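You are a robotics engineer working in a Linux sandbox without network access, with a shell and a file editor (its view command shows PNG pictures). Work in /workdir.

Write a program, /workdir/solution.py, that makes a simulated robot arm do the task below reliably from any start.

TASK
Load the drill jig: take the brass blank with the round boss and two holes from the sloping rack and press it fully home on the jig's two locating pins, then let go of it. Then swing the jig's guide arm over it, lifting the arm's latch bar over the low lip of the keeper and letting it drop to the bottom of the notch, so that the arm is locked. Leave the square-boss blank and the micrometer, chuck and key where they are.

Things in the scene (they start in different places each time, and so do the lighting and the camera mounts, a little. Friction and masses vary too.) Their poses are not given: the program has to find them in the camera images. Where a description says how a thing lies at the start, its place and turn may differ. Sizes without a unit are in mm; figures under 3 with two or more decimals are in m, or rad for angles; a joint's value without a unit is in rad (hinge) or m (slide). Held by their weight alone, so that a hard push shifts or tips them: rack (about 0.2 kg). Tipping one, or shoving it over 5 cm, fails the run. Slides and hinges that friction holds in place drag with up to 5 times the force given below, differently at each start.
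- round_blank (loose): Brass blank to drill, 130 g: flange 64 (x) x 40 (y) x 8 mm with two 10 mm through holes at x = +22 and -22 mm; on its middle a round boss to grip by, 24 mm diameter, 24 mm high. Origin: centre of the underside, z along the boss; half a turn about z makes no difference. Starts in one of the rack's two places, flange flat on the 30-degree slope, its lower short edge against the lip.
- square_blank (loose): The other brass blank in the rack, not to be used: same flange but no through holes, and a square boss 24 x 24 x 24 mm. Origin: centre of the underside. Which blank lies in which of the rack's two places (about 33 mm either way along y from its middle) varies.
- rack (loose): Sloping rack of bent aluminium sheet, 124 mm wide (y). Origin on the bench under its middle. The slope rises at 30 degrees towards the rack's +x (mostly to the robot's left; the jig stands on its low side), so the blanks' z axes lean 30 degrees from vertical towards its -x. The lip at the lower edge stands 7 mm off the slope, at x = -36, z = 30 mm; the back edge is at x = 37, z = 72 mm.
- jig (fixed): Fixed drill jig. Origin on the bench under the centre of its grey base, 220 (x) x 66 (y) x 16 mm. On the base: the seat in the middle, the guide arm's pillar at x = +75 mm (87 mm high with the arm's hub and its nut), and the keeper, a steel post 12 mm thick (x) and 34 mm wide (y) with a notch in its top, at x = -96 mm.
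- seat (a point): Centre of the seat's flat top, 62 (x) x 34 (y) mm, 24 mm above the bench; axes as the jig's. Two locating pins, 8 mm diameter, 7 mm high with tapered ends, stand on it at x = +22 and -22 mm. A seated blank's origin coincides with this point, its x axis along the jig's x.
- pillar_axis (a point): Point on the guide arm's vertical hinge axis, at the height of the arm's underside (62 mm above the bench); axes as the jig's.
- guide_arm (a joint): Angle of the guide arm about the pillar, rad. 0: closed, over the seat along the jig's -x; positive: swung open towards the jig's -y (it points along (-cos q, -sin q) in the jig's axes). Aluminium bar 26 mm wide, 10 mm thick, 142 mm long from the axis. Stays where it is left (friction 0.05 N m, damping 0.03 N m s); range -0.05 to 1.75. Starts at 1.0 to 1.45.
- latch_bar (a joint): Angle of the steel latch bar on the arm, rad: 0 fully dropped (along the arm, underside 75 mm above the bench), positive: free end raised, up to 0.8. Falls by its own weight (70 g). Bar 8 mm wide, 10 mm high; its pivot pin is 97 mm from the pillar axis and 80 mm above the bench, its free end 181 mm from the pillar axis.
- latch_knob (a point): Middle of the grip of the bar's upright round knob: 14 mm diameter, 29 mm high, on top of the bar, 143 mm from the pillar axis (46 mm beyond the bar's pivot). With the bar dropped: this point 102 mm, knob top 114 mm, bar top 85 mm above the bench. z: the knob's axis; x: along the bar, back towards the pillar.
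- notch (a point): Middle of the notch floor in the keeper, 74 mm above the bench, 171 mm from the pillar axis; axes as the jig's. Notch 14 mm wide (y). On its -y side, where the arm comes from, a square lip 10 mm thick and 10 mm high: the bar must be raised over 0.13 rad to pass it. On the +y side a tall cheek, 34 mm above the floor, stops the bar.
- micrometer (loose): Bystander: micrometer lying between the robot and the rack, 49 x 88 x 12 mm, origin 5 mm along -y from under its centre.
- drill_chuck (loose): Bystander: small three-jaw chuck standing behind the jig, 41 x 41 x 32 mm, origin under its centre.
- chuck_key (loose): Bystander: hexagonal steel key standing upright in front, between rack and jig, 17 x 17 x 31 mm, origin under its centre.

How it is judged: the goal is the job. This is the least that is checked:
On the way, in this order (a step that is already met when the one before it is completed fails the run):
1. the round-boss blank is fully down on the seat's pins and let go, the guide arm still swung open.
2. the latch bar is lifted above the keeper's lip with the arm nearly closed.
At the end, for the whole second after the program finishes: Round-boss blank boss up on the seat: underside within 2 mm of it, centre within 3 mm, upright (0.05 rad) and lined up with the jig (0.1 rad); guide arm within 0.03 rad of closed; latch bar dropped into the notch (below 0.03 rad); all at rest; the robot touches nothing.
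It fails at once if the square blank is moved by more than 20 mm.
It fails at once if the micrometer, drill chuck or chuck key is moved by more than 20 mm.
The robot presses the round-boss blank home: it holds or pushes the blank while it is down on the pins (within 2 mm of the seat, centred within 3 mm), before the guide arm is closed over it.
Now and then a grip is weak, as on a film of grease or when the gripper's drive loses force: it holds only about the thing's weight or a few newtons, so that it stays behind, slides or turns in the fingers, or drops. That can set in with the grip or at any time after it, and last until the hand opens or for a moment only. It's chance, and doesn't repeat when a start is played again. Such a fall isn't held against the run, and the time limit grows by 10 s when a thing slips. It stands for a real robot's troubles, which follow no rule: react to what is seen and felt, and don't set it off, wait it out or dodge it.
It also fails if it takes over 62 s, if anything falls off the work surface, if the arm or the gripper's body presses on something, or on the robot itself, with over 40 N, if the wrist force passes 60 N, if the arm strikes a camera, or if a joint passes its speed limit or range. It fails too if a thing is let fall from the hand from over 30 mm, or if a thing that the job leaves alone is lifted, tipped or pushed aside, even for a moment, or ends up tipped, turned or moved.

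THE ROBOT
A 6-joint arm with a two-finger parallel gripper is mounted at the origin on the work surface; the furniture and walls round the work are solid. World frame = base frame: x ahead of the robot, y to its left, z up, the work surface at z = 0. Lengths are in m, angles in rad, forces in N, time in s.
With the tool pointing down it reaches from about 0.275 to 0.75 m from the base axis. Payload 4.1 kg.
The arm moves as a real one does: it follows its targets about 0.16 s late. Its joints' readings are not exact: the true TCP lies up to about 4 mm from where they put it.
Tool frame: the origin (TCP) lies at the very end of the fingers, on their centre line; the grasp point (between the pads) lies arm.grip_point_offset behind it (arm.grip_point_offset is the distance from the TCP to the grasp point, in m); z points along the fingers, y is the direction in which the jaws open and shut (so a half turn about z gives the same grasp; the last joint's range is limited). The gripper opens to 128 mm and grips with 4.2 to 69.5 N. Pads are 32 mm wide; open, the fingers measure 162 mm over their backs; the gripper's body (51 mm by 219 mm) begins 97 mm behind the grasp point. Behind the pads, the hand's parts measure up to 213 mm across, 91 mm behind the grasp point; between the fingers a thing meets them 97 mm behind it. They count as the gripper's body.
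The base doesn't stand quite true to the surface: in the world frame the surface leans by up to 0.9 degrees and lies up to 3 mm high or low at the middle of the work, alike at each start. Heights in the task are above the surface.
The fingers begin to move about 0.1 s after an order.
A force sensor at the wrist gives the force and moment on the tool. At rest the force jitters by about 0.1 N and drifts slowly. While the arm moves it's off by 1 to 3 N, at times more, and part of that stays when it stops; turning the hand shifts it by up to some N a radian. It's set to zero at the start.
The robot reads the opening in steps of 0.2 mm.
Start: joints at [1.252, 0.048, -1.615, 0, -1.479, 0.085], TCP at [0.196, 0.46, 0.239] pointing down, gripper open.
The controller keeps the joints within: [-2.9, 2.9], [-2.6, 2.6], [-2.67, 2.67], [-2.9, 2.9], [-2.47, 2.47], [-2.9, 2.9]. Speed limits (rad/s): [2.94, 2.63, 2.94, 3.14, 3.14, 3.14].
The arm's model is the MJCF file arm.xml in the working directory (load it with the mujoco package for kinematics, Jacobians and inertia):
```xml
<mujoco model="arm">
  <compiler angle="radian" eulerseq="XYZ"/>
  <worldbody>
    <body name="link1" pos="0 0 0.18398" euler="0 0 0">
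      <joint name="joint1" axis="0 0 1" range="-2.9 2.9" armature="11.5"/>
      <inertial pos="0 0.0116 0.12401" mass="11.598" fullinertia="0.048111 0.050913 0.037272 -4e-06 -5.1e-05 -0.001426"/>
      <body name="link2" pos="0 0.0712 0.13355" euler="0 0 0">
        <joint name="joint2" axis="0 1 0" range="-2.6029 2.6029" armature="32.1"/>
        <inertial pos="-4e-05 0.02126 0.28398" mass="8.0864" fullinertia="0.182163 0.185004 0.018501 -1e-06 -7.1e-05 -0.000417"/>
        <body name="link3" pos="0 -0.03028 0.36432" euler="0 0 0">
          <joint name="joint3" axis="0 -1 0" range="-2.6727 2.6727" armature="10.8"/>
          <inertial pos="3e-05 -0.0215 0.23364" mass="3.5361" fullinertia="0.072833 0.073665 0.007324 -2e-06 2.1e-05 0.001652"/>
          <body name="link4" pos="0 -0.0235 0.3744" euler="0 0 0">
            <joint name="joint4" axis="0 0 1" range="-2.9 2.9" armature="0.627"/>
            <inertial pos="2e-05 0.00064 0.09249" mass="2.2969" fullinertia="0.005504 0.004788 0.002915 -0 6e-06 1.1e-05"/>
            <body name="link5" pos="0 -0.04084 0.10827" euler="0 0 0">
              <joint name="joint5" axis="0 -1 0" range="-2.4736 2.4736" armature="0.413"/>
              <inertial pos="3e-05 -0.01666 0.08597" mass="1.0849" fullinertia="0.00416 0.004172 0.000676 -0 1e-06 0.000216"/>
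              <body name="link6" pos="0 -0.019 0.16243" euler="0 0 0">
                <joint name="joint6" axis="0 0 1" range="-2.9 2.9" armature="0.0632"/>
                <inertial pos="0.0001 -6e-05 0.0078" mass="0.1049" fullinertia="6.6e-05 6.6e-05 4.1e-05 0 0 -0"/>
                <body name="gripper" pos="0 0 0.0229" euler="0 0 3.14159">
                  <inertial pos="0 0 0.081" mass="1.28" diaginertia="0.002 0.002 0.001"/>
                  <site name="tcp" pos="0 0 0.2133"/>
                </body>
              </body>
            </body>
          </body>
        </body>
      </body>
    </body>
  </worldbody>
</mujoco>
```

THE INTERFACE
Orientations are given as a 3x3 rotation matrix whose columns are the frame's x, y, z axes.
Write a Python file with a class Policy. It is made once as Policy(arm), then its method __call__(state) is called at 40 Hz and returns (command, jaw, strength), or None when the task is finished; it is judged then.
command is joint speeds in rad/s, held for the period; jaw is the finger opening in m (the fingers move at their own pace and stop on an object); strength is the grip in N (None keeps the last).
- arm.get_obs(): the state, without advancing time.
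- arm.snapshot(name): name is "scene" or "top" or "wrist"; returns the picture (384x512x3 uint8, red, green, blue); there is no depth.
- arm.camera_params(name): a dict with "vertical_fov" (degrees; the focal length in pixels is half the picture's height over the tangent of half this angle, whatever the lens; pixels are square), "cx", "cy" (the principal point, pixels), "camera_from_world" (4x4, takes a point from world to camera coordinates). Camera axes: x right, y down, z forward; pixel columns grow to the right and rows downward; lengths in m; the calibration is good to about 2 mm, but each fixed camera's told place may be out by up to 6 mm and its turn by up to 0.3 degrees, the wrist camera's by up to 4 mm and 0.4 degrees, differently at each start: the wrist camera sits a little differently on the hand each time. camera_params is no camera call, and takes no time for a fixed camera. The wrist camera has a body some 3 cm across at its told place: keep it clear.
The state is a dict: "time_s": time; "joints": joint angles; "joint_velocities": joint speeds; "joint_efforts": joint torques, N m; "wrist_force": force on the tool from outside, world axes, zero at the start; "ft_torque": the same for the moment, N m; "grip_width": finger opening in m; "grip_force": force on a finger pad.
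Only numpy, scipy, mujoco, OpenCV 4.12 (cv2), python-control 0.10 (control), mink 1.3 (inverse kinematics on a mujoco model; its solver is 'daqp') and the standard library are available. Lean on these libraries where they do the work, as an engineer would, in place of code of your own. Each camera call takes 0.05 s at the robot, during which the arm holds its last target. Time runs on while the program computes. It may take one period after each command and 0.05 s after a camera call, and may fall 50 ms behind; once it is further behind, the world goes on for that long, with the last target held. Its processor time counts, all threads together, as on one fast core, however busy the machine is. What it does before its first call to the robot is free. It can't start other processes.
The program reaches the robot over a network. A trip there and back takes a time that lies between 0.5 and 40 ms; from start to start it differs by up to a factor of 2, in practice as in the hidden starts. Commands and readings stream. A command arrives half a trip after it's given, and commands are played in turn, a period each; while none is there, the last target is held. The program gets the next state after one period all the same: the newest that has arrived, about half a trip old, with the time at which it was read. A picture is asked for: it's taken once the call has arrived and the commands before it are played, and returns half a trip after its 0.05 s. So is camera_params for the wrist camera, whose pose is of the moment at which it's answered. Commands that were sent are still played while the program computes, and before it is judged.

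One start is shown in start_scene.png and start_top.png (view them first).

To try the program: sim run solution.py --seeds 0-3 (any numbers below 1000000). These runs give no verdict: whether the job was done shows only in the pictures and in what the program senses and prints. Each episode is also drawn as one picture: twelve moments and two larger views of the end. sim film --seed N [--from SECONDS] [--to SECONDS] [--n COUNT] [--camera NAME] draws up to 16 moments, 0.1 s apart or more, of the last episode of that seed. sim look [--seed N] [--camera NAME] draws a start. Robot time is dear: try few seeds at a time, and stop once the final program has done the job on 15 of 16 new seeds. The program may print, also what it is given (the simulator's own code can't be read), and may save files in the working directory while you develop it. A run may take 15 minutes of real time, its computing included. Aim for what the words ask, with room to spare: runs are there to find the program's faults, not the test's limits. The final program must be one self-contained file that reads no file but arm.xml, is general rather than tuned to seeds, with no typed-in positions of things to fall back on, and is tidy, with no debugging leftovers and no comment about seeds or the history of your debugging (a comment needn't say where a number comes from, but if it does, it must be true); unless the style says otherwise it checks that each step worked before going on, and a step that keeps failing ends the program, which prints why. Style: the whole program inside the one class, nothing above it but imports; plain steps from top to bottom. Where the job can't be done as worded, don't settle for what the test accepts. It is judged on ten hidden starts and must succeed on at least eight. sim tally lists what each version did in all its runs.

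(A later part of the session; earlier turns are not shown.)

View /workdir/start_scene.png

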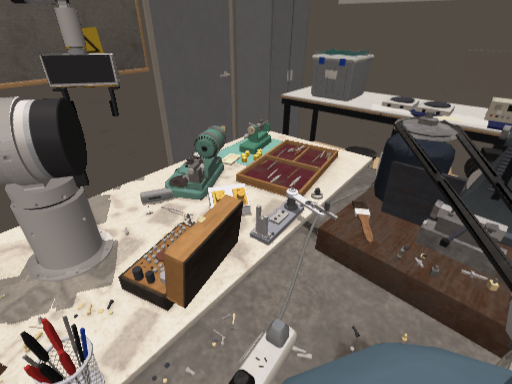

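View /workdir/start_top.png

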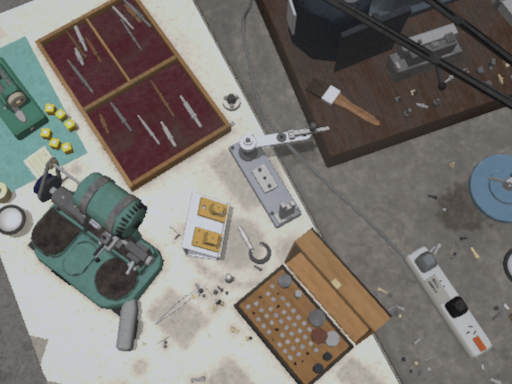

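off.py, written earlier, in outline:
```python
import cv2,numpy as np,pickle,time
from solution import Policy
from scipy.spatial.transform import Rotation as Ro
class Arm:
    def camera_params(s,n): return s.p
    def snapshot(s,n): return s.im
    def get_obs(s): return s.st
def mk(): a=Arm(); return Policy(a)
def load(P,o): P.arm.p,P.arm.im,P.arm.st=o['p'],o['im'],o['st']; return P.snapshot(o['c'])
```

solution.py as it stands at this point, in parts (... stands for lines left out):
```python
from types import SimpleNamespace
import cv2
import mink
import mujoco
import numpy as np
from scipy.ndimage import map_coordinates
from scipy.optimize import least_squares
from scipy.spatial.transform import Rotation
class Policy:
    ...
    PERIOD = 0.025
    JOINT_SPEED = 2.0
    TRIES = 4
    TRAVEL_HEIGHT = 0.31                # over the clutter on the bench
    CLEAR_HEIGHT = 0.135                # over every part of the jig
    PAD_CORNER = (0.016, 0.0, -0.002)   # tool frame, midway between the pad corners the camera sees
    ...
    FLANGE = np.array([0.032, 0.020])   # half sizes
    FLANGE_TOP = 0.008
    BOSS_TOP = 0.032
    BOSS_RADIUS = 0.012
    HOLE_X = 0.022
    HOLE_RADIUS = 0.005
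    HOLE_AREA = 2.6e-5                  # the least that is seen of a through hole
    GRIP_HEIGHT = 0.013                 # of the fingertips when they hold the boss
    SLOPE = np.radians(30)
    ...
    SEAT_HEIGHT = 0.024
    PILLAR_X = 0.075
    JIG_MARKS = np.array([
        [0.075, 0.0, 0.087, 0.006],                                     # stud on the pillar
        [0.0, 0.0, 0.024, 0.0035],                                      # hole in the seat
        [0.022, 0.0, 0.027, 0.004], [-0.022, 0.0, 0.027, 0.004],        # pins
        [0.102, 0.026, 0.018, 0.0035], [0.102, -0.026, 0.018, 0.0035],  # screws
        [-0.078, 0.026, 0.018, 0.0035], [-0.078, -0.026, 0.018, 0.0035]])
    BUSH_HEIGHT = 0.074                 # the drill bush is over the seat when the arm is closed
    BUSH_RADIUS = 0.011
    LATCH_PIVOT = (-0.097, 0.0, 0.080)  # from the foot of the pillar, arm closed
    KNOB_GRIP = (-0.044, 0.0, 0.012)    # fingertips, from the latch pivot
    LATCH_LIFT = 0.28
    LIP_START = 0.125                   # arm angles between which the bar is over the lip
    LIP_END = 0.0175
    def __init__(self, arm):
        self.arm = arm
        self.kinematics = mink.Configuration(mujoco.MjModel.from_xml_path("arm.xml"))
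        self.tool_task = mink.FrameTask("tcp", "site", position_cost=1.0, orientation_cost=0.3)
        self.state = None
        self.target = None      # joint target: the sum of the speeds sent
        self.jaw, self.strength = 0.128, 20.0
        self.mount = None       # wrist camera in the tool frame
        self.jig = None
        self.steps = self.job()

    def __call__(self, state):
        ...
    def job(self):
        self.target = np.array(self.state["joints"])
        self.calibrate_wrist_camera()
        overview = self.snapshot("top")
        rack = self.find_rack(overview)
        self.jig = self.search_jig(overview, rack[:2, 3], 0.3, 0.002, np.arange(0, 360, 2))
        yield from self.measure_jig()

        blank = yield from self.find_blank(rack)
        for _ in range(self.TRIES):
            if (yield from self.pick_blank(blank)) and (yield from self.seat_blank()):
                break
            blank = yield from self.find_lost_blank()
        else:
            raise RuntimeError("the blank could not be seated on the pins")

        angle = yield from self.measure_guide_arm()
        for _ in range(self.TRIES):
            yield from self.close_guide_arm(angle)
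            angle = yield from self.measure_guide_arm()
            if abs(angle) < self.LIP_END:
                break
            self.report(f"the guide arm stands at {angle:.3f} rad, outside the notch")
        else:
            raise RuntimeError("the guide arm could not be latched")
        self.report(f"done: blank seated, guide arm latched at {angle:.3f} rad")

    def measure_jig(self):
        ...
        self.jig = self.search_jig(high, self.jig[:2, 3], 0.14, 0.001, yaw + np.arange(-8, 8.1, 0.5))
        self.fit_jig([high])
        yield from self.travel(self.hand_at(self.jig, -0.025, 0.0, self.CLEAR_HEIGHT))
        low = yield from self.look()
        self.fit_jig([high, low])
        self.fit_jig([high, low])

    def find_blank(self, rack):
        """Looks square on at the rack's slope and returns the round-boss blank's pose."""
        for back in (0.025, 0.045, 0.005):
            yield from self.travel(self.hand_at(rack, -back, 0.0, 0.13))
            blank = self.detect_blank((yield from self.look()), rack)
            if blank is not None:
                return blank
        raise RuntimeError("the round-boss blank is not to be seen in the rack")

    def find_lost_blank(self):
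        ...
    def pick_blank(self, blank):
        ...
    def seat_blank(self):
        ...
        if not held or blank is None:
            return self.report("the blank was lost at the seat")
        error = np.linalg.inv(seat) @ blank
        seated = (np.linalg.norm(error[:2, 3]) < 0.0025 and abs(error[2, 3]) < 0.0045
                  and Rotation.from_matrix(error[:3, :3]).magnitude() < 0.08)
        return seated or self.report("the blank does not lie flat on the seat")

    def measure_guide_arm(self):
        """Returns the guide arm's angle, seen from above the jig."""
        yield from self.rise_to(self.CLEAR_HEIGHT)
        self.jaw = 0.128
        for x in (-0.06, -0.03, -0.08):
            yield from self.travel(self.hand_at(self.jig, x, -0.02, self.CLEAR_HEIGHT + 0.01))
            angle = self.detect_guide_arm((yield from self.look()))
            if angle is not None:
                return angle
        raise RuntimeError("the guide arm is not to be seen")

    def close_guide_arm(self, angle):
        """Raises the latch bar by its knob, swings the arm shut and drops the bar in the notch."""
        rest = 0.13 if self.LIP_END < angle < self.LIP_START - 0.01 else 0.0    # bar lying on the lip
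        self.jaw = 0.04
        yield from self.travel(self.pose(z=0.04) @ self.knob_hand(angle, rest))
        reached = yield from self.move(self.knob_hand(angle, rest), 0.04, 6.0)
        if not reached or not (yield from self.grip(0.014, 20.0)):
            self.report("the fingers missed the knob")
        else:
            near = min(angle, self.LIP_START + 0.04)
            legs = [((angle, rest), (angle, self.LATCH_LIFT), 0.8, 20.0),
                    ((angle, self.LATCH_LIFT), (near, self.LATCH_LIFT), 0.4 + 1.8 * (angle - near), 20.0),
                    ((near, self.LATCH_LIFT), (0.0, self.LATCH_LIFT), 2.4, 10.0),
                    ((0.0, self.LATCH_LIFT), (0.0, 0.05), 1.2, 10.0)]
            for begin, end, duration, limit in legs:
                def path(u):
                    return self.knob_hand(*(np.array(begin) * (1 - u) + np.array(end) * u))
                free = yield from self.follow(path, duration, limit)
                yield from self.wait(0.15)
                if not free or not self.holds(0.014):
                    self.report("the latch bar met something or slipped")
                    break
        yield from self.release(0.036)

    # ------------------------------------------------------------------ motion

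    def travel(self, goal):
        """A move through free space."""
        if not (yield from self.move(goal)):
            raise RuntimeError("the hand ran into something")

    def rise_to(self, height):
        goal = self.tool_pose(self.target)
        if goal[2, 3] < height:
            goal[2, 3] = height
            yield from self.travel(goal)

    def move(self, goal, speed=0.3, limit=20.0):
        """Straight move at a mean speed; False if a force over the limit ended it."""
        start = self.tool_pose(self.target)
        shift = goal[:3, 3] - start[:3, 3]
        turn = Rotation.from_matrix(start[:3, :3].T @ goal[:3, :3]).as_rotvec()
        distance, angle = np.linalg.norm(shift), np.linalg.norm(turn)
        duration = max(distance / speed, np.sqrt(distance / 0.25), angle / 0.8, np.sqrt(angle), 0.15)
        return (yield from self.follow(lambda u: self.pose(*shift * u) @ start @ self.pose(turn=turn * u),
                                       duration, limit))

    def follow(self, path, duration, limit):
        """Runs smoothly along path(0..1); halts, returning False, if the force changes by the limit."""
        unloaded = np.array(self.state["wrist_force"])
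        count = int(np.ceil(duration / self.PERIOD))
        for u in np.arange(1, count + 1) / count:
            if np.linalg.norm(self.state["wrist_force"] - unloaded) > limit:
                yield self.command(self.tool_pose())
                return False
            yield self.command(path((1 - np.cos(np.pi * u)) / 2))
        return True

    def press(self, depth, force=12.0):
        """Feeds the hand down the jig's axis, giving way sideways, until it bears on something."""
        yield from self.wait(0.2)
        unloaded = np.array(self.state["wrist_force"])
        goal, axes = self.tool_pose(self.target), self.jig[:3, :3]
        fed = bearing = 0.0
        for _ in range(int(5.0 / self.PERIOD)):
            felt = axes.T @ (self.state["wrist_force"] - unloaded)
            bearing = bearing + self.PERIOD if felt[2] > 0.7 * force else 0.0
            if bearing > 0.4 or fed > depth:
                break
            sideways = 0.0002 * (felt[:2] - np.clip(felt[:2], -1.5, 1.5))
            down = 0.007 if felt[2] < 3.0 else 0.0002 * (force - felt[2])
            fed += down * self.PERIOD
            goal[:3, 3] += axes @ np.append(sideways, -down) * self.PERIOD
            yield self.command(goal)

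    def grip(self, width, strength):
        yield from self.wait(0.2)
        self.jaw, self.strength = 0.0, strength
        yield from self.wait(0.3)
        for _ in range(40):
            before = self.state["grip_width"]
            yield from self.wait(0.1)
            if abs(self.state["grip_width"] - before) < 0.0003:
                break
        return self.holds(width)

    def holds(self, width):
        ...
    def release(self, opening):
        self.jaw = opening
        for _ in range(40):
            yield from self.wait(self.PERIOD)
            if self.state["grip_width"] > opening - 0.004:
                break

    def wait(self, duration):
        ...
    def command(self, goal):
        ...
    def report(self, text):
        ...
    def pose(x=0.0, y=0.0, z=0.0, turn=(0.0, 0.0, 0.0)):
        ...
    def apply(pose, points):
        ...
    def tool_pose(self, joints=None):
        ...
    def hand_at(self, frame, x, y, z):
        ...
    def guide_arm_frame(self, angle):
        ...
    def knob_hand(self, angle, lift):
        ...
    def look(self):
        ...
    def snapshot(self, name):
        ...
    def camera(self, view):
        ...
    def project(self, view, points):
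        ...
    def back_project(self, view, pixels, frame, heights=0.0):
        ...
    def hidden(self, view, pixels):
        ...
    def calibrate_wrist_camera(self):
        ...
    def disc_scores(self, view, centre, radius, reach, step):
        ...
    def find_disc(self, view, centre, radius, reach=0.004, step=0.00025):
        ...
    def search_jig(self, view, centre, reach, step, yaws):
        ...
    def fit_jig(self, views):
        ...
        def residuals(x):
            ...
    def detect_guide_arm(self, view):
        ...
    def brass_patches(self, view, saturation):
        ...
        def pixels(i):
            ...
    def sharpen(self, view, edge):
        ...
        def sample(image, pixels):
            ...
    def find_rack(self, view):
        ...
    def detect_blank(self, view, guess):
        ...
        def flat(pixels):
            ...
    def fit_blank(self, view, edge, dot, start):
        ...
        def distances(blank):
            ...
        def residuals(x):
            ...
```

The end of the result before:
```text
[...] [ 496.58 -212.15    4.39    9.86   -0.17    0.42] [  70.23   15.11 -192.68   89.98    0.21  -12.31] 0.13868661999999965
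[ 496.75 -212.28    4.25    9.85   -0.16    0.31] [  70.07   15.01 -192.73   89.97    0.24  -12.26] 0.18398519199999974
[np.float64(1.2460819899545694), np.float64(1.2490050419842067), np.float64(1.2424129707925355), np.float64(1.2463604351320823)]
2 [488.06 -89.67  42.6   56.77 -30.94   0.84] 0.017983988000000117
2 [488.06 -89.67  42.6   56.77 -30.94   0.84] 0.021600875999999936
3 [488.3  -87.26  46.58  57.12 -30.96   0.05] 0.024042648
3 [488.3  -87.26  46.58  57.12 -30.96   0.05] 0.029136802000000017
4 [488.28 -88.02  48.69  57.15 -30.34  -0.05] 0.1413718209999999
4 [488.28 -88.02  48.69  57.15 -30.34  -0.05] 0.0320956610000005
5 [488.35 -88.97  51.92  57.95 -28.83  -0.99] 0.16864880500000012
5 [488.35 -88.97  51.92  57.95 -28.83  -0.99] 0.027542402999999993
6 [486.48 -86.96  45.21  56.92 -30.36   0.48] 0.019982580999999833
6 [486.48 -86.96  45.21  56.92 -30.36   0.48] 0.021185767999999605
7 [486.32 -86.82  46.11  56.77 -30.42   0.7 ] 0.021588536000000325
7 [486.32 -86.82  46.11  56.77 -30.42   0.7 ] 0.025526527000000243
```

```bash
cd /workdir; sim run dbg.py --seeds 0
```

```text
seed 0: ran (33.24 s, 0.73 s of it while the program computed)
  peaks (forces smoothed over 0.04 s; joint_speed as a share of its limit): {'wrist_N': 14.61, 'joint_speed': 0.58}
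  printed:
      4.8 jig [ 495.76 -212.26    4.64    9.8     0.23    0.52] mount [  71.64   15.71 -193.01   90.02    0.07  -12.67]
      4.8 jig [ 495.79 -212.28    4.93    9.81    0.23    0.47] mount [  71.6    15.71 -193.02   90.05    0.08  -12.66]
      6.7 blank 4 [487.52 -86.32  47.56  57.02 -30.35   0.38] rel guess [ -3.44 -30.82  -0.07   0.71  -0.35   0.79] 0.17
      7.7 blank 5 [487.15 -87.31  47.98  57.06 -30.13   0.52] rel guess [-0.68 -0.22  0.88  0.03  0.22  0.16] 0.17 0.3 0.27
      9.7 grip 0.022656 40.00030159950256 [-0.24 -0.36  1.81]
      12.7 blank 6 [ 497.58 -212.24   72.41    9.57   -0.12    0.69] rel guess [ 1.23  0.18  2.18 -0.27 -0.26  0.29] 0.1 0.86
      13.9 blank 7 [ 496.08 -212.64   40.94    9.85    0.42    0.44] rel guess [-0.09  0.02 -0.23  0.04  0.2  -0.01] 0.08 0.83
      16.8 pressed [ -0.95  -0.37  33.71   0.23   0.03 179.7 ] [-2.7  -0.74 14.31]
      18.5 blank 8 [ 495.56 -212.61   27.02   10.13    0.59    0.7 ] rel guess [-0.37 -0.1  -1.91  0.32  0.36  0.23] 0.09
      19.9 arm 1.2422473134677627
      23.1 grip 0.013451999999999999 19.99962202651659 [-0.15 -0.31  0.59]
      31.9 arm 0.005974884120064247
    31.9 s: done: blank seated, guide arm latched at 0.006 rad
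    d/r_10063_14052.pkl
seed 0 drawn, picture: /workdir/pics/film_5_0.png
1 run
```

View /workdir/pics/film_5_0.png

```bash
cd /workdir; cat > show.py <<'E'
import sys,glob,os
from off import *
def get(n=None):
    n=n or max(glob.glob('d/r_*'),key=os.path.getmtime)
    views,log,jig,mount=pickle.load(open(n,'rb'));P=mk();P.jig,P.mount=jig,mount;return P,views,log
def plot(P,log,t0=0,t1=99):
    L=[l for l in log if t0<=l[0]['time_s']<=t1];t=np.array([l[0]['time_s'] for l in L]);im=np.full((520,1536,3),255,'u1');X=lambda a:(a-t[0])/(t[-1]-t[0])*1530
    for f in range(-20,31,5):cv2.line(im,(0,310-10*f),(1536,310-10*f),(220,)*3);cv2.putText(im,str(f),(0,310-10*f),0,.4,0)
    for a in range(int(t[0])+1,int(t[-1])+1):cv2.line(im,(int(X(a)),0),(int(X(a)),520),(220,)*3);cv2.putText(im,str(a),(int(X(a)),515),0,.4,0)
    F=np.array([P.jig[:3,:3].T@l[0]['wrist_force'] for l in L])
    for y,c in zip([*F.T,np.array([l[0]['grip_width']*1e3-40 for l in L])],[(0,0,255),(0,160,0),(255,0,0),(0,0,0)]):cv2.polylines(im,[np.c_[X(t),310-10*y].astype('i4')],0,c)
    return im
if __name__=='__main__':
    P,views,log=get(sys.argv[1] if len(sys.argv)>1 else None)
    ims=[cv2.putText(v.image[...,::-1].astype('u1'),'%d %.1f'%(i,v.t),(5,375),0,.6,(0,255,255)) for i,v in enumerate(views)][4:]
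    ims+=[ims[0]*0]*(-len(ims)%3)
    cv2.imwrite('m.png',np.vstack([np.hstack(ims[i:i+3]) for i in range(0,len(ims),3)]+[plot(P,log,6)]))
E
python show.py; python -c "
from show import *
P,v,log=get()
for s,q,j in log:
  if 15.3<s['time_s']<17.2:print('%.2f'%s['time_s'],fmt(np.linalg.inv(P.jig)@P.tool_pose(q))[:3],fmt(np.linalg.inv(P.jig)@P.tool_pose(s['joints']))[:3],s['wrist_force'],s['ft_torque'])"|awk 'NR%2'
```

View /workdir/m.png

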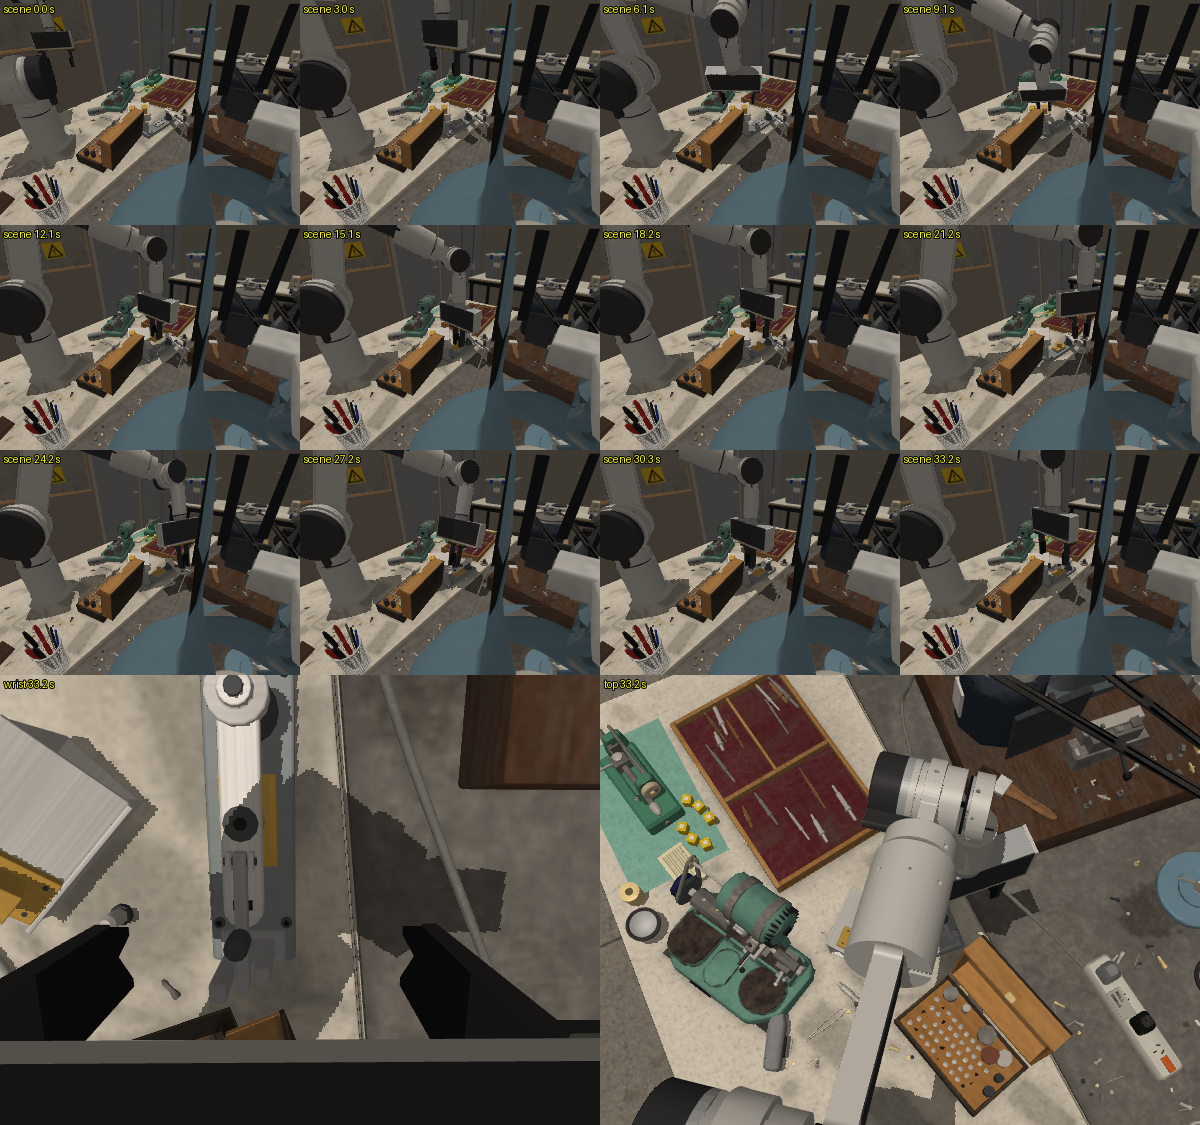

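```text
15.32 [-1.13 -0.15 39.69] [-1.03 -0.25 41.18] [ 0.45 -0.5  -1.81] [-0.02 -0.02 -0.01]
15.38 [-1.13 -0.15 39.34] [-1.04 -0.25 40.82] [ 0.66 -0.7  -1.75] [-0.02 -0.02 -0.01]
15.43 [-1.13 -0.15 38.99] [-1.04 -0.25 40.46] [ 0.74 -0.56 -1.71] [-0.03 -0.01 -0.01]
15.47 [-1.13 -0.15 38.64] [-1.05 -0.25 40.1 ] [ 0.46 -0.59 -1.86] [-0.03 -0.01 -0.01]
15.53 [-1.13 -0.15 38.29] [-1.05 -0.25 39.75] [ 0.36 -0.64 -1.92] [-0.03 -0.02  0.  ]
15.57 [-1.13 -0.15 37.94] [-1.05 -0.25 39.4 ] [ 0.52 -0.83 -1.62] [-0.03 -0.03 -0.01]
15.62 [-1.13 -0.15 37.59] [-1.04 -0.26 39.06] [ 1.01 -0.42 -1.78] [-0.02 -0.03 -0.01]
15.68 [-1.13 -0.15 37.24] [-1.04 -0.26 38.71] [ 1.05 -0.52 -1.88] [-0.02 -0.03 -0.02]
15.72 [-1.13 -0.15 36.89] [-1.04 -0.26 38.36] [ 1.01 -0.39 -1.72] [-0.02 -0.04 -0.01]
15.78 [-1.13 -0.15 36.54] [-1.04 -0.26 38.01] [ 0.78 -0.27 -1.97] [-0.01 -0.02 -0.01]
15.82 [-1.13 -0.15 36.19] [-1.04 -0.26 37.66] [ 0.65 -0.36 -1.95] [-0.01 -0.02 -0.01]
15.88 [-1.13 -0.15 35.84] [-1.04 -0.26 37.31] [ 0.6  -0.36 -1.71] [-0.01 -0.02 -0.  ]
15.93 [-1.13 -0.15 35.49] [-1.04 -0.26 36.96] [ 0.64 -0.15 -2.07] [-0.02 -0.01 -0.02]
15.97 [-1.13 -0.15 35.14] [-1.04 -0.27 36.62] [ 0.54 -0.03 -1.83] [-0.   -0.02 -0.  ]
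16.02 [-1.13 -0.15 34.79] [-1.05 -0.27 36.26] [ 0.69 -0.51 -1.68] [-0.02 -0.02 -0.01]
16.07 [-1.13 -0.15 34.44] [-1.05 -0.27 35.91] [ 0.65 -0.34 -1.62] [-0.01 -0.02 -0.01]
16.12 [-1.13 -0.15 34.09] [-1.05 -0.27 35.56] [ 0.66 -0.29 -1.9 ] [-0.01 -0.02 -0.01]
16.18 [-1.13 -0.15 33.74] [-1.05 -0.27 35.21] [ 0.52 -0.36 -1.72] [-0.02 -0.02 -0.01]
16.23 [-1.13 -0.15 33.39] [-1.05 -0.28 34.86] [ 0.69 -0.41 -1.8 ] [-0.01 -0.03 -0.01]
16.27 [-1.13 -0.15 33.04] [-1.05 -0.28 34.51] [ 0.61 -0.47 -1.62] [-0.02 -0.01 -0.01]
16.32 [-1.13 -0.15 32.69] [-1.06 -0.28 34.16] [ 0.43 -0.46 -1.58] [-0.02 -0.01 -0.01]
16.38 [-1.13 -0.15 32.48] [-1.04 -0.3  33.84] [-0.27 -1.29  3.21] [-0.05  0.11  0.  ]
16.43 [-1.14 -0.15 32.49] [-1.03 -0.35 33.74] [-1.75 -2.11 12.28] [-0.19  0.5   0.  ]
16.48 [-1.15 -0.15 32.52] [-1.01 -0.36 33.72] [-2.38 -1.92 14.02] [-0.16  0.65  0.01]
16.52 [-1.17 -0.15 32.56] [-0.98 -0.36 33.72] [-2.6  -1.13 14.29] [0.03 0.72 0.02]
16.57 [-1.19 -0.15 32.6 ] [-0.96 -0.37 33.72] [-2.69 -0.91 14.18] [0.11 0.74 0.03]
16.62 [-1.21 -0.15 32.64] [-0.95 -0.37 33.71] [-2.69 -0.76 14.29] [0.14 0.75 0.02]
16.68 [-1.23 -0.15 32.68] [-0.95 -0.38 33.71] [-2.68 -0.76 14.3 ] [0.15 0.75 0.02]
16.73 [-1.24 -0.15 32.72] [-0.95 -0.37 33.71] [-2.68 -0.7  14.19] [0.15 0.76 0.01]
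16.77 [-1.25 -0.15 32.74] [-0.95 -0.37 33.71] [-2.7  -0.74 14.31] [0.15 0.75 0.03]
16.82 [-1.25 -0.15 32.74] [-0.95 -0.37 33.71] [-2.69 -0.8  14.28] [0.14 0.75 0.02]
16.88 [-1.25 -0.15 32.74] [-0.95 -0.37 33.71] [-2.69 -0.65 14.22] [0.15 0.75 0.02]
16.93 [-1.25 -0.15 32.74] [-0.83 -0.41 33.52] [-0.07 -0.27 -0.7 ] [-0.    0.07 -0.01]
16.98 [-1.25 -0.15 32.74] [-0.72 -0.47 33.34] [ 0.23 -0.64 -0.45] [-0.03  0.    0.  ]
17.02 [-1.25 -0.15 32.74] [-0.91 -0.36 33.13] [ 0.23 -0.53  0.01] [-0.02  0.   -0.01]
17.07 [-1.23 -0.15 33.66] [-1.05 -0.29 32.98] [ 0.5  -0.33  0.1 ] [-0.02 -0.02 -0.01]
17.12 [-1.14 -0.14 36.33] [-1.12 -0.25 32.89] [ 0.49 -0.43  0.2 ] [-0.02 -0.02 -0.01]
17.18 [-1.02 -0.12 40.51] [-1.12 -0.25 32.9 ] [ 0.74 -0.44  0.15] [-0.03 -0.03 -0.01]
```

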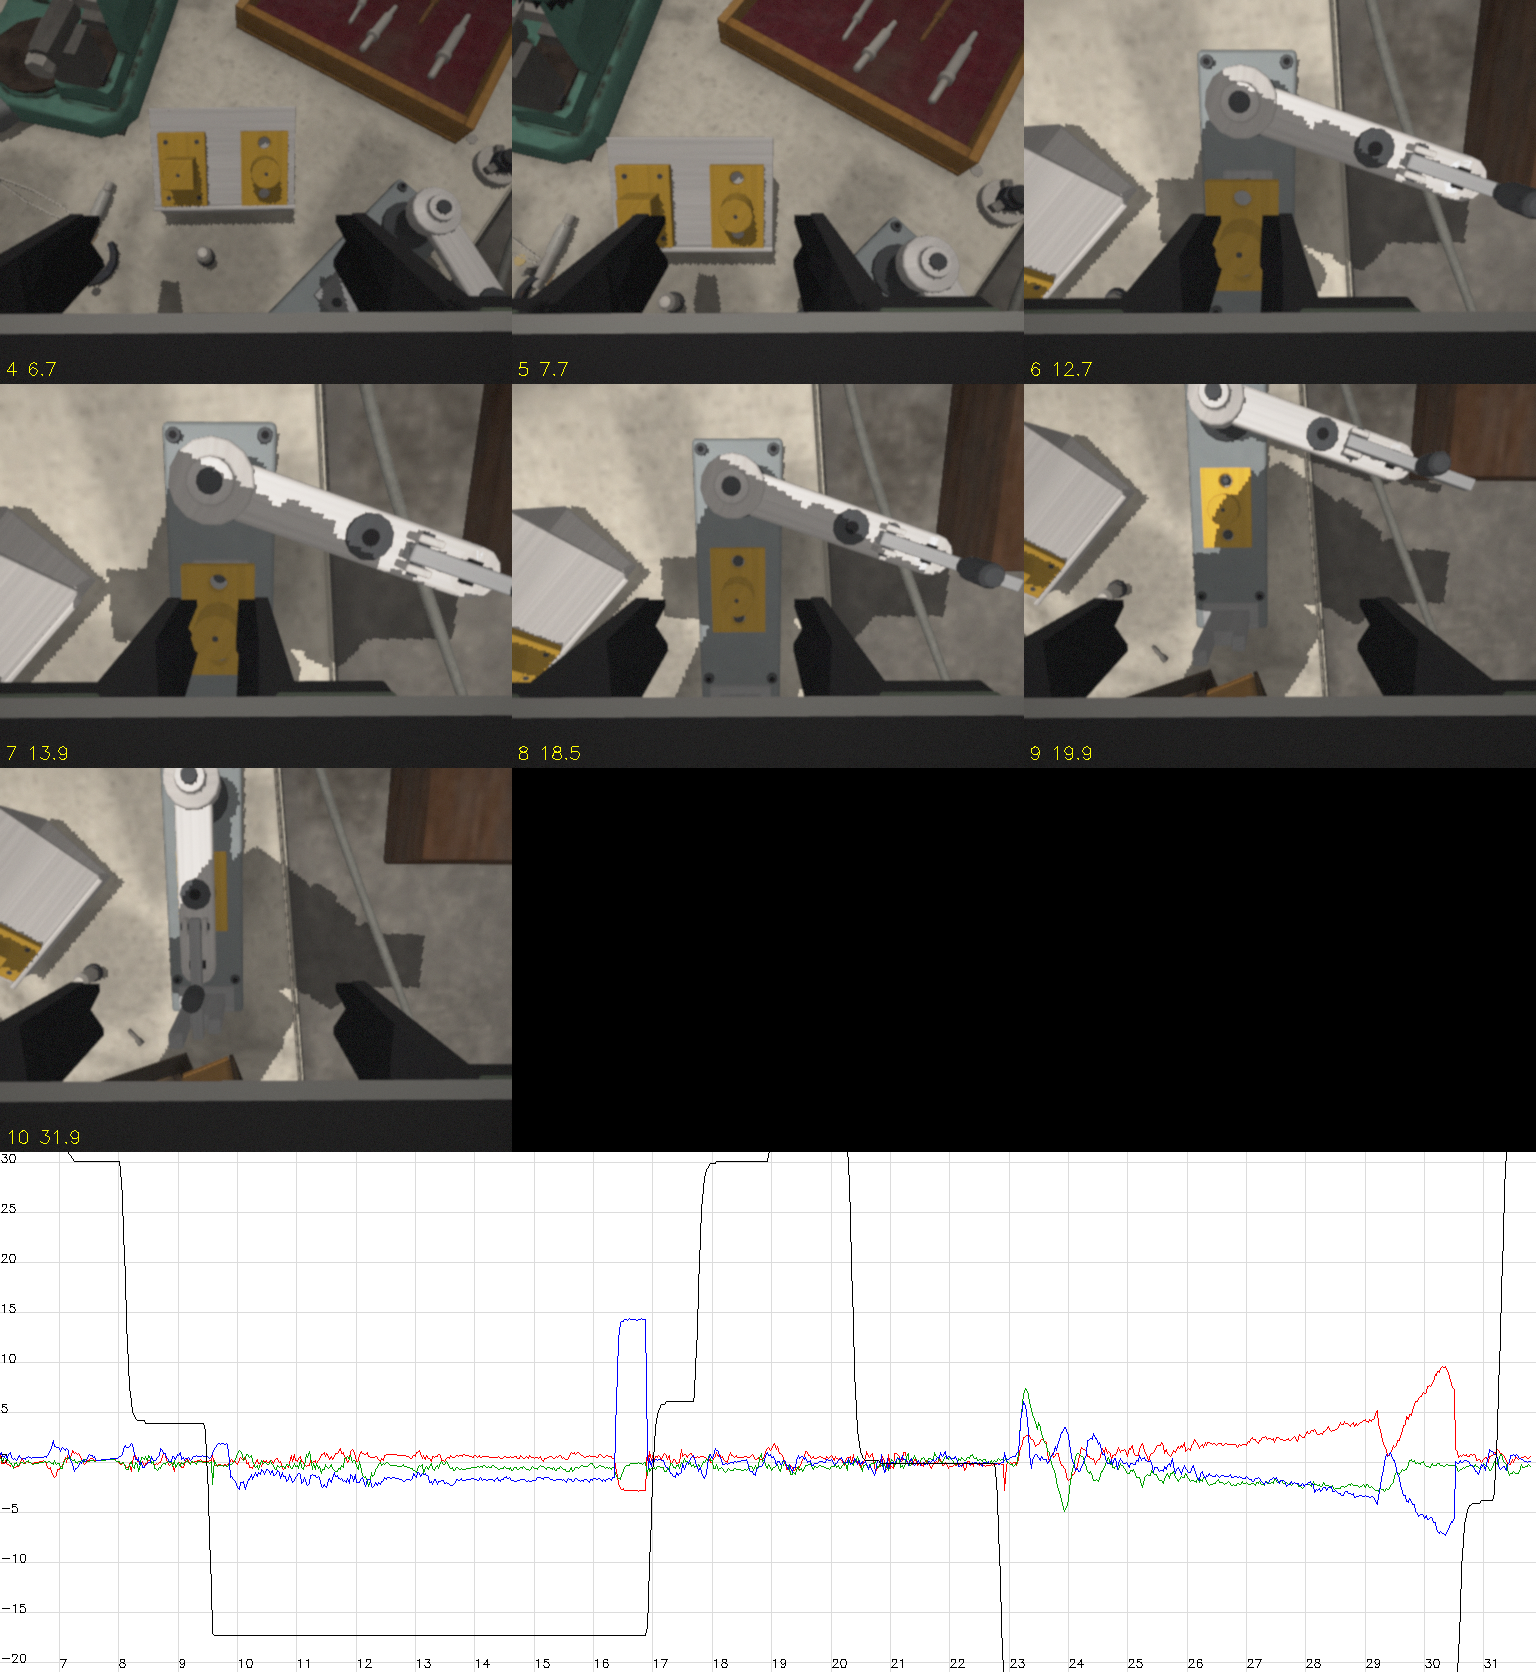

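```bash
cd /workdir; python - <<'E'
s=open('solution.py').read()
def rep(a,b):
    global s
    assert s.count(a)==1,a
    s=s.replace(a,b)
def between(a,b,new):
    global s
    i=s.index(a);j=s.index(b);s=s[:i]+new+s[j:]
rep('''        self.mount = None ''','''        self.held = None        # width of the thing in the fingers
        self.mount = None ''')
between("        blank = yield from self.find_blank(rack)","        angle = yield from self.measure_guide_arm()\n        for",'''        for attempt in range(self.TRIES):
            blank = yield from self.find_blank(rack, lost=attempt > 0)
            if (yield from self.pick_blank(blank)) and (yield from self.seat_blank()):
                break
        else:
            raise RuntimeError("the blank could not be seated on the pins")

''')
between("    def find_blank","    def measure_guide_arm",'''    def find_blank(self, rack, lost):
        """The round-boss blank's pose: in the rack or, once lost, also round about the hand."""
        lookouts = [(self.hand_at(rack, -back, 0.0, 0.13), rack) for back in (0.025, 0.05)]
        if lost:
            hand = self.tool_pose(self.target)[:3, 3]
            x, y, _ = self.apply(np.linalg.inv(self.jig), hand)
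            above = [(self.hand_at(self.jig, x + dx, y + dy, 0.2), self.jig @ self.pose(z=0.015))
                     for dx, dy in ((-0.03, 0.0), (-0.03, -0.07), (-0.08, 0.0), (0.03, 0.03))]
            at_rack = np.linalg.norm((hand - rack[:3, 3])[:2]) < 0.06
            lookouts = lookouts[:1] + above if at_rack else above[:1] + lookouts[:1] + above[1:]
            yield from self.release(0.046)
            yield from self.rise_to(self.CLEAR_HEIGHT)
        self.jaw = 0.128
        for hand, guess in lookouts:
            yield from self.travel(hand)
            blank = self.detect_blank((yield from self.look()), guess)
            if blank is not None:
                return blank
        raise RuntimeError("the round-boss blank is not to be seen lying boss up")

    def pick_blank(self, blank):
        """Grips the boss across the flange's width and lifts the blank along its axis."""
        self.jaw = 0.07
        yield from self.travel(self.hand_at(blank, 0.0, 0.0, 0.085))
        blank = self.detect_blank((yield from self.look()), blank)
        if blank is None:
            return self.report("the blank is not to be seen from close by")
        self.jaw = 0.044
        yield from self.travel(self.hand_at(blank, 0.0, 0.0, 0.045))
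        if not (yield from self.move(self.hand_at(blank, 0.0, 0.0, self.GRIP_HEIGHT), 0.022, 6.0)):
            yield from self.move(self.hand_at(blank, 0.0, 0.0, 0.06), 0.06, np.inf)
            return self.report("the fingers met something on the way to the boss")
        if not (yield from self.grip(2 * self.BOSS_RADIUS, 40.0)):
            return self.report("the fingers missed the boss")
        lifted = yield from self.travel(self.hand_at(blank, 0.002, 0.0, self.GRIP_HEIGHT + 0.04), 0.06)
        return lifted or self.report("the blank stayed behind")

    def seat_blank(self):
        """Carries the blank to the seat, presses it home, lets go and checks the result."""
        seat = self.jig @ self.pose(z=self.SEAT_HEIGHT)
        grasp = self.hand_at(np.eye(4), 0.0, 0.0, self.GRIP_HEIGHT)     # hand in the blank's frame
        side = self.apply(np.linalg.inv(seat), self.tool_pose(self.target)[:3, 3])[1]
        way = [self.pose(y=0.06, z=0.05)] if side > 0.08 else []        # between pillar and keeper
        for place in way + [self.pose(z=0.04)]:
            if not (yield from self.travel(seat @ place @ grasp, 0.15)):
                return self.report("the blank slipped out of the fingers on the way")

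        for dx, dy in 0.0018 * np.array([(0, 0), (0, 0), (1, 0), (-1, 0), (0, 1), (0, -1)]):
            for _ in range(3):
                view = yield from self.look()
                blank = self.detect_blank(view, view.hand @ np.linalg.inv(grasp))
                if blank is not None:
                    grasp = np.linalg.inv(blank) @ view.hand
                start = seat @ self.pose(dx, dy, 0.012) @ grasp
                if self.slipped() or not (yield from self.travel(start, 0.04)):
                    return self.report("the blank slipped out of the fingers over the seat")
                if np.linalg.norm(start[:3, 3] - view.hand[:3, 3]) < 0.004:
                    break
            yield from self.press(0.02)
            if self.slipped():
                return self.report("the blank slipped out of the fingers at the pins")
            gap = (np.linalg.inv(seat) @ self.tool_pose() @ np.linalg.inv(grasp))[2, 3]
            if gap < 0.003:
                break
            self.report(f"the blank stands {1000 * gap:.1f} mm above the seat")
            yield from self.move(start, 0.04, np.inf)
        else:
            raise RuntimeError("the blank does not go down on the pins")

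        yield from self.release(0.046)
        yield from self.travel(self.hand_at(seat, 0.0, 0.0, 0.045))
        self.jaw = 0.07
        yield from self.travel(self.hand_at(seat, -0.015, 0.0, 0.09))
        blank = self.detect_blank((yield from self.look()), seat)
        if blank is None:
            return self.report("the blank is not to be seen on the seat")
        error = np.linalg.inv(seat) @ blank
        seated = (np.linalg.norm(error[:2, 3]) < 0.0025 and abs(error[2, 3]) < 0.0045
                  and Rotation.from_matrix(error[:3, :3]).magnitude() < 0.08)
        return seated or self.report("the blank does not lie flat on the seat")

''')
rep("for x in (-0.06, -0.03, -0.08):","for x in (-0.03, 0.0, -0.05):")
rep("self.grip(0.014, 20.0)","self.grip(0.014, 14.0)")
rep("(0.0, 0.05), 1.2, 10.0)","(0.0, 0.06), 1.2, 15.0)")
rep("if not free or not self.holds(0.014):","if not free:")
rep("self.knob_hand(angle, rest), 0.04, 6.0)","self.knob_hand(angle, rest), 0.03, 6.0)")
between("    def travel","    def rise_to",'''    def travel(self, goal, speed=0.3):
        """A move through free space; False if the thing in the fingers is lost on the way."""
        arrived = yield from self.move(goal, speed)
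        if not arrived and not self.slipped():
            raise RuntimeError("the hand ran into something")
        return arrived

''')
rep('''"""Straight move at a mean speed; False if a force over the limit ended it."""''','''"""A straight move at a mean speed; False if it was halted."""''')
rep("def move(self, goal, speed=0.3, limit=20.0)","def move(self, goal, speed, limit=20.0)")
rep('''halts, returning False, if the force changes by the limit."""''','''halts, returning False, on a force over the limit or a slip."""''')
rep("unloaded) > limit:","unloaded) > limit or self.slipped():")
rep("if bearing > 0.4 or fed > depth:","if bearing > 0.4 or fed > depth or self.slipped():")
between("        return self.holds(width)\n","        for _ in range(40):\n            yield from self.wait(self.PERIOD)",'''        self.held = width
        return not self.slipped()

    def slipped(self):
        return self.held is not None and abs(self.state["grip_width"] - self.held) > 0.004

    def release(self, opening):
        self.jaw, self.held = opening, None
''')
open('solution.py','w').write(s)
E
sh dbg.sh; sim run dbg.py --seeds 1-4
```

```text
seed 1: ran (33.52 s, 0.47 s of it while the program computed)
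  peaks (forces smoothed over 0.04 s; joint_speed as a share of its limit): {'wrist_N': 15.45, 'joint_speed': 0.53}
  printed:
      4.8 jig [ 505.39 -201.91    4.38   20.64    0.12    1.01] mount [  71.36   20.19 -193.79   90.02   -0.18  -12.65]
      4.8 jig [ 505.38 -201.9     4.38   20.6     0.15    0.98] mount [  71.36   20.26 -193.78   90.06   -0.19  -12.66]
      6.6 blank 4 [475.21 -42.73  48.3   69.32 -29.98   0.79] rel guess [-6.5  25.62  2.55  0.7   0.02  1.19] 0.18
      7.6 blank 5 [476.05 -43.41  48.48  69.3  -29.78   0.8 ] rel guess [-0.2  -1.02  0.35 -0.02  0.2  -0.  ] 0.2
      10.0 grip 0.022656 39.992635846138 [-0.61 -0.3   1.58]
      13.0 blank 6 [ 506.06 -201.84   70.01   19.82   -0.35    1.6 ] rel guess [ 0.3   0.81  0.04 -0.8  -0.41  0.71] 0.26 0.78
      14.1 blank 7 [ 505.86 -202.48   40.62   20.56    0.02    0.96] rel guess [ 0.04  0.04  0.07 -0.04 -0.12 -0.01] 0.24 0.77
      17.2 pressed [  0.    -1.04  34.39   0.85   0.51 179.26] [-2.85  0.64 13.76]
      18.8 blank 8 [ 506.44 -202.46   27.78   21.69    0.38    0.76] rel guess [ 0.73 -0.49 -0.59  1.08  0.25 -0.23] 0.16
      19.9 arm 1.183234732069674
      23.3 grip 0.013687999999999999 13.995002068804752 [0.54 0.36 0.89]
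      32.2 arm -0.002589881371990397
    32.2 s: done: blank seated, guide arm latched at -0.003 rad
    d/r_10039_14174.pkl
seed 2: ran (33.62 s, 0.47 s of it while the program computed)
  peaks (forces smoothed over 0.04 s; joint_speed as a share of its limit): {'wrist_N': 14.86, 'joint_speed': 0.59}
  printed:
      4.7 jig [ 511.67 -180.9     4.16   10.39    0.04    0.43] mount [  72.22   17.5  -194.32   90.01   -0.4   -12.7 ]
      4.7 jig [ 511.82 -180.83    4.03   10.39   -0.01    0.41] mount [  72.13   17.54 -194.34   90.01   -0.41  -12.67]
      6.5 blank 4 [511.04 -62.16  49.35  54.49 -30.28   0.45] rel guess [ -5.49 -28.73   3.18   0.11  -0.28   0.52] 0.17
      7.5 blank 5 [511.02 -62.66  49.1   54.54 -30.02   0.44] rel guess [-0.49 -0.28 -0.    0.04  0.26  0.02] 0.18
      10.0 grip 0.022656 39.999765157699585 [-0.43 -1.04  0.64]
      12.8 blank 6 [ 511.68 -180.7    68.     10.39   -0.41    0.94] rel guess [-0.42  0.49 -1.37 -0.04 -0.29  0.6 ] 0.29 0.87
      13.9 blank 7 [ 512.02 -181.01   40.53    9.98    0.18    0.62] rel guess [ 0.1   0.12  0.38 -0.41  0.2   0.22] 0.22 0.81
      16.9 pressed [  0.42  -0.58  35.8    0.46   0.08 179.15] [-4.34  1.16 14.24]
      18.6 blank 8 [ 512.42 -181.13   27.63   10.59    0.58    0.6 ] rel guess [ 0.54 -0.24 -0.4   0.19  0.6   0.2 ] 0.19
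      19.6 arm 1.3128128416156901
      23.2 grip 0.013687999999999999 13.998805150386033 [ 0.13 -0.37  0.8 ]
      32.3 arm -0.009999999999999933
    32.3 s: done: blank seated, guide arm latched at -0.010 rad
    d/r_8676_14175.pkl
seed 3: ran (34.73 s, 0.51 s of it while the program computed)
  peaks (forces smoothed over 0.04 s; joint_speed as a share of its limit): {'wrist_N': 16.58, 'joint_speed': 0.55}
  printed:
      4.8 jig [ 485.39 -189.88    3.37   16.33    0.07    0.6 ] mount [  68.93   17.07 -191.57   89.97   -0.06  -12.55]
      4.8 jig [ 485.35 -189.88    3.39   16.29    0.06    0.57] mount [  68.96   17.11 -191.56   89.99   -0.07  -12.57]
      6.6 blank 4 [540.21 -65.68  46.72  63.18 -30.31   0.36] rel guess [  1.52 -29.59  -3.91   0.5   -0.31   0.65] 0.17
      7.7 blank 5 [539.89 -66.71  46.83  63.28 -29.84   0.51] rel guess [-0.86 -0.17  0.64  0.09  0.47  0.2 ] 0.17
      10.1 grip 0.022656 39.995768666267395 [-0.38  0.    0.89]
      13.1 blank 6 [ 486.9  -189.92   71.36   16.06   -0.53    0.63] rel guess [ 1.12  0.1   2.51 -0.27 -0.48  0.15] 0.1 0.82
      14.3 blank 7 [ 485.64 -190.26   39.69   16.28    0.12    0.72] rel guess [-0.    0.05  0.08 -0.01  0.08  0.16] 0.09 0.82
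      17.0 pressed [ -0.91  -0.31  34.06   0.29   0.39 179.66] [-2.91  1.6  15.85]
      18.7 blank 8 [ 485.19 -190.1    26.55   16.59    0.29    0.59] rel guess [-0.24  0.07 -0.84  0.3   0.23  0.02] 0.13
      19.7 arm 1.3031654327245343
      23.3 grip 0.013687999999999999 13.992361568161868 [ 0.43 -0.07  0.24]
      32.4 arm None
      33.3 arm -3.7517939910298614e-16
    33.3 s: done: blank seated, guide arm latched at -0.000 rad
    d/r_10199_14171.pkl
seed 4: ran (33.98 s, 0.47 s of it while the program computed)
  peaks (forces smoothed over 0.04 s; joint_speed as a share of its limit): {'wrist_N': 13.47, 'joint_speed': 0.59}
  printed:
      4.8 jig [ 520.63 -220.28    4.38   10.76    0.01    0.43] mount [  68.82   17.15 -197.3    89.96   -0.12  -12.63]
      4.8 jig [ 520.6  -220.13    4.34   10.75    0.02    0.49] mount [  68.81   17.21 -197.3    89.96   -0.14  -12.63]
      6.6 blank 4 [430.67 -49.99  47.55  51.7  -29.94   0.77] rel guess [ 1.08 28.35 -2.69  1.02  0.05  1.36] 0.26
      7.5 blank 5 [431.66 -51.38  48.34  51.74 -29.85   0.17] rel guess [-0.01 -1.63  0.94  0.04  0.1  -0.58] 0.24
      10.0 grip 0.022656 40.00027656555176 [-0.61 -0.84  1.06]
      12.8 blank 6 [ 521.18 -219.62   70.48   10.03   -0.1     1.3 ] rel guess [ 0.46  0.76  0.69 -0.76 -0.03  0.89] 0.22 0.84
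      13.9 blank 7 [ 520.85 -220.59   40.6    11.03    0.01    0.43] rel guess [-0.02 -0.05  0.05  0.28  0.01 -0.04] 0.21 0.83
      16.9 pressed [ -0.18  -0.78  34.11   0.48   0.   179.13] [-2.62  0.71 13.3 ]
      18.6 blank 8 [ 521.1  -220.44   27.19   11.2     0.56    0.68] rel guess [ 0.42 -0.2  -1.15  0.45  0.54  0.2 ] 0.17
      19.6 arm 1.4201164312656818
      23.3 grip 0.013687999999999999 14.000896081342944 [ 0.63 -0.    0.69]
      32.6 arm -0.0032767519176672196
    32.6 s: done: blank seated, guide arm latched at -0.003 rad
    d/r_10257_14172.pkl
seed 1 drawn, picture: /workdir/pics/film_9_1.png
seed 2 drawn, picture: /workdir/pics/film_9_2.png
seed 3 drawn, picture: /workdir/pics/film_9_3.png
seed 4 drawn, picture: /workdir/pics/film_9_4.png
4 run
```

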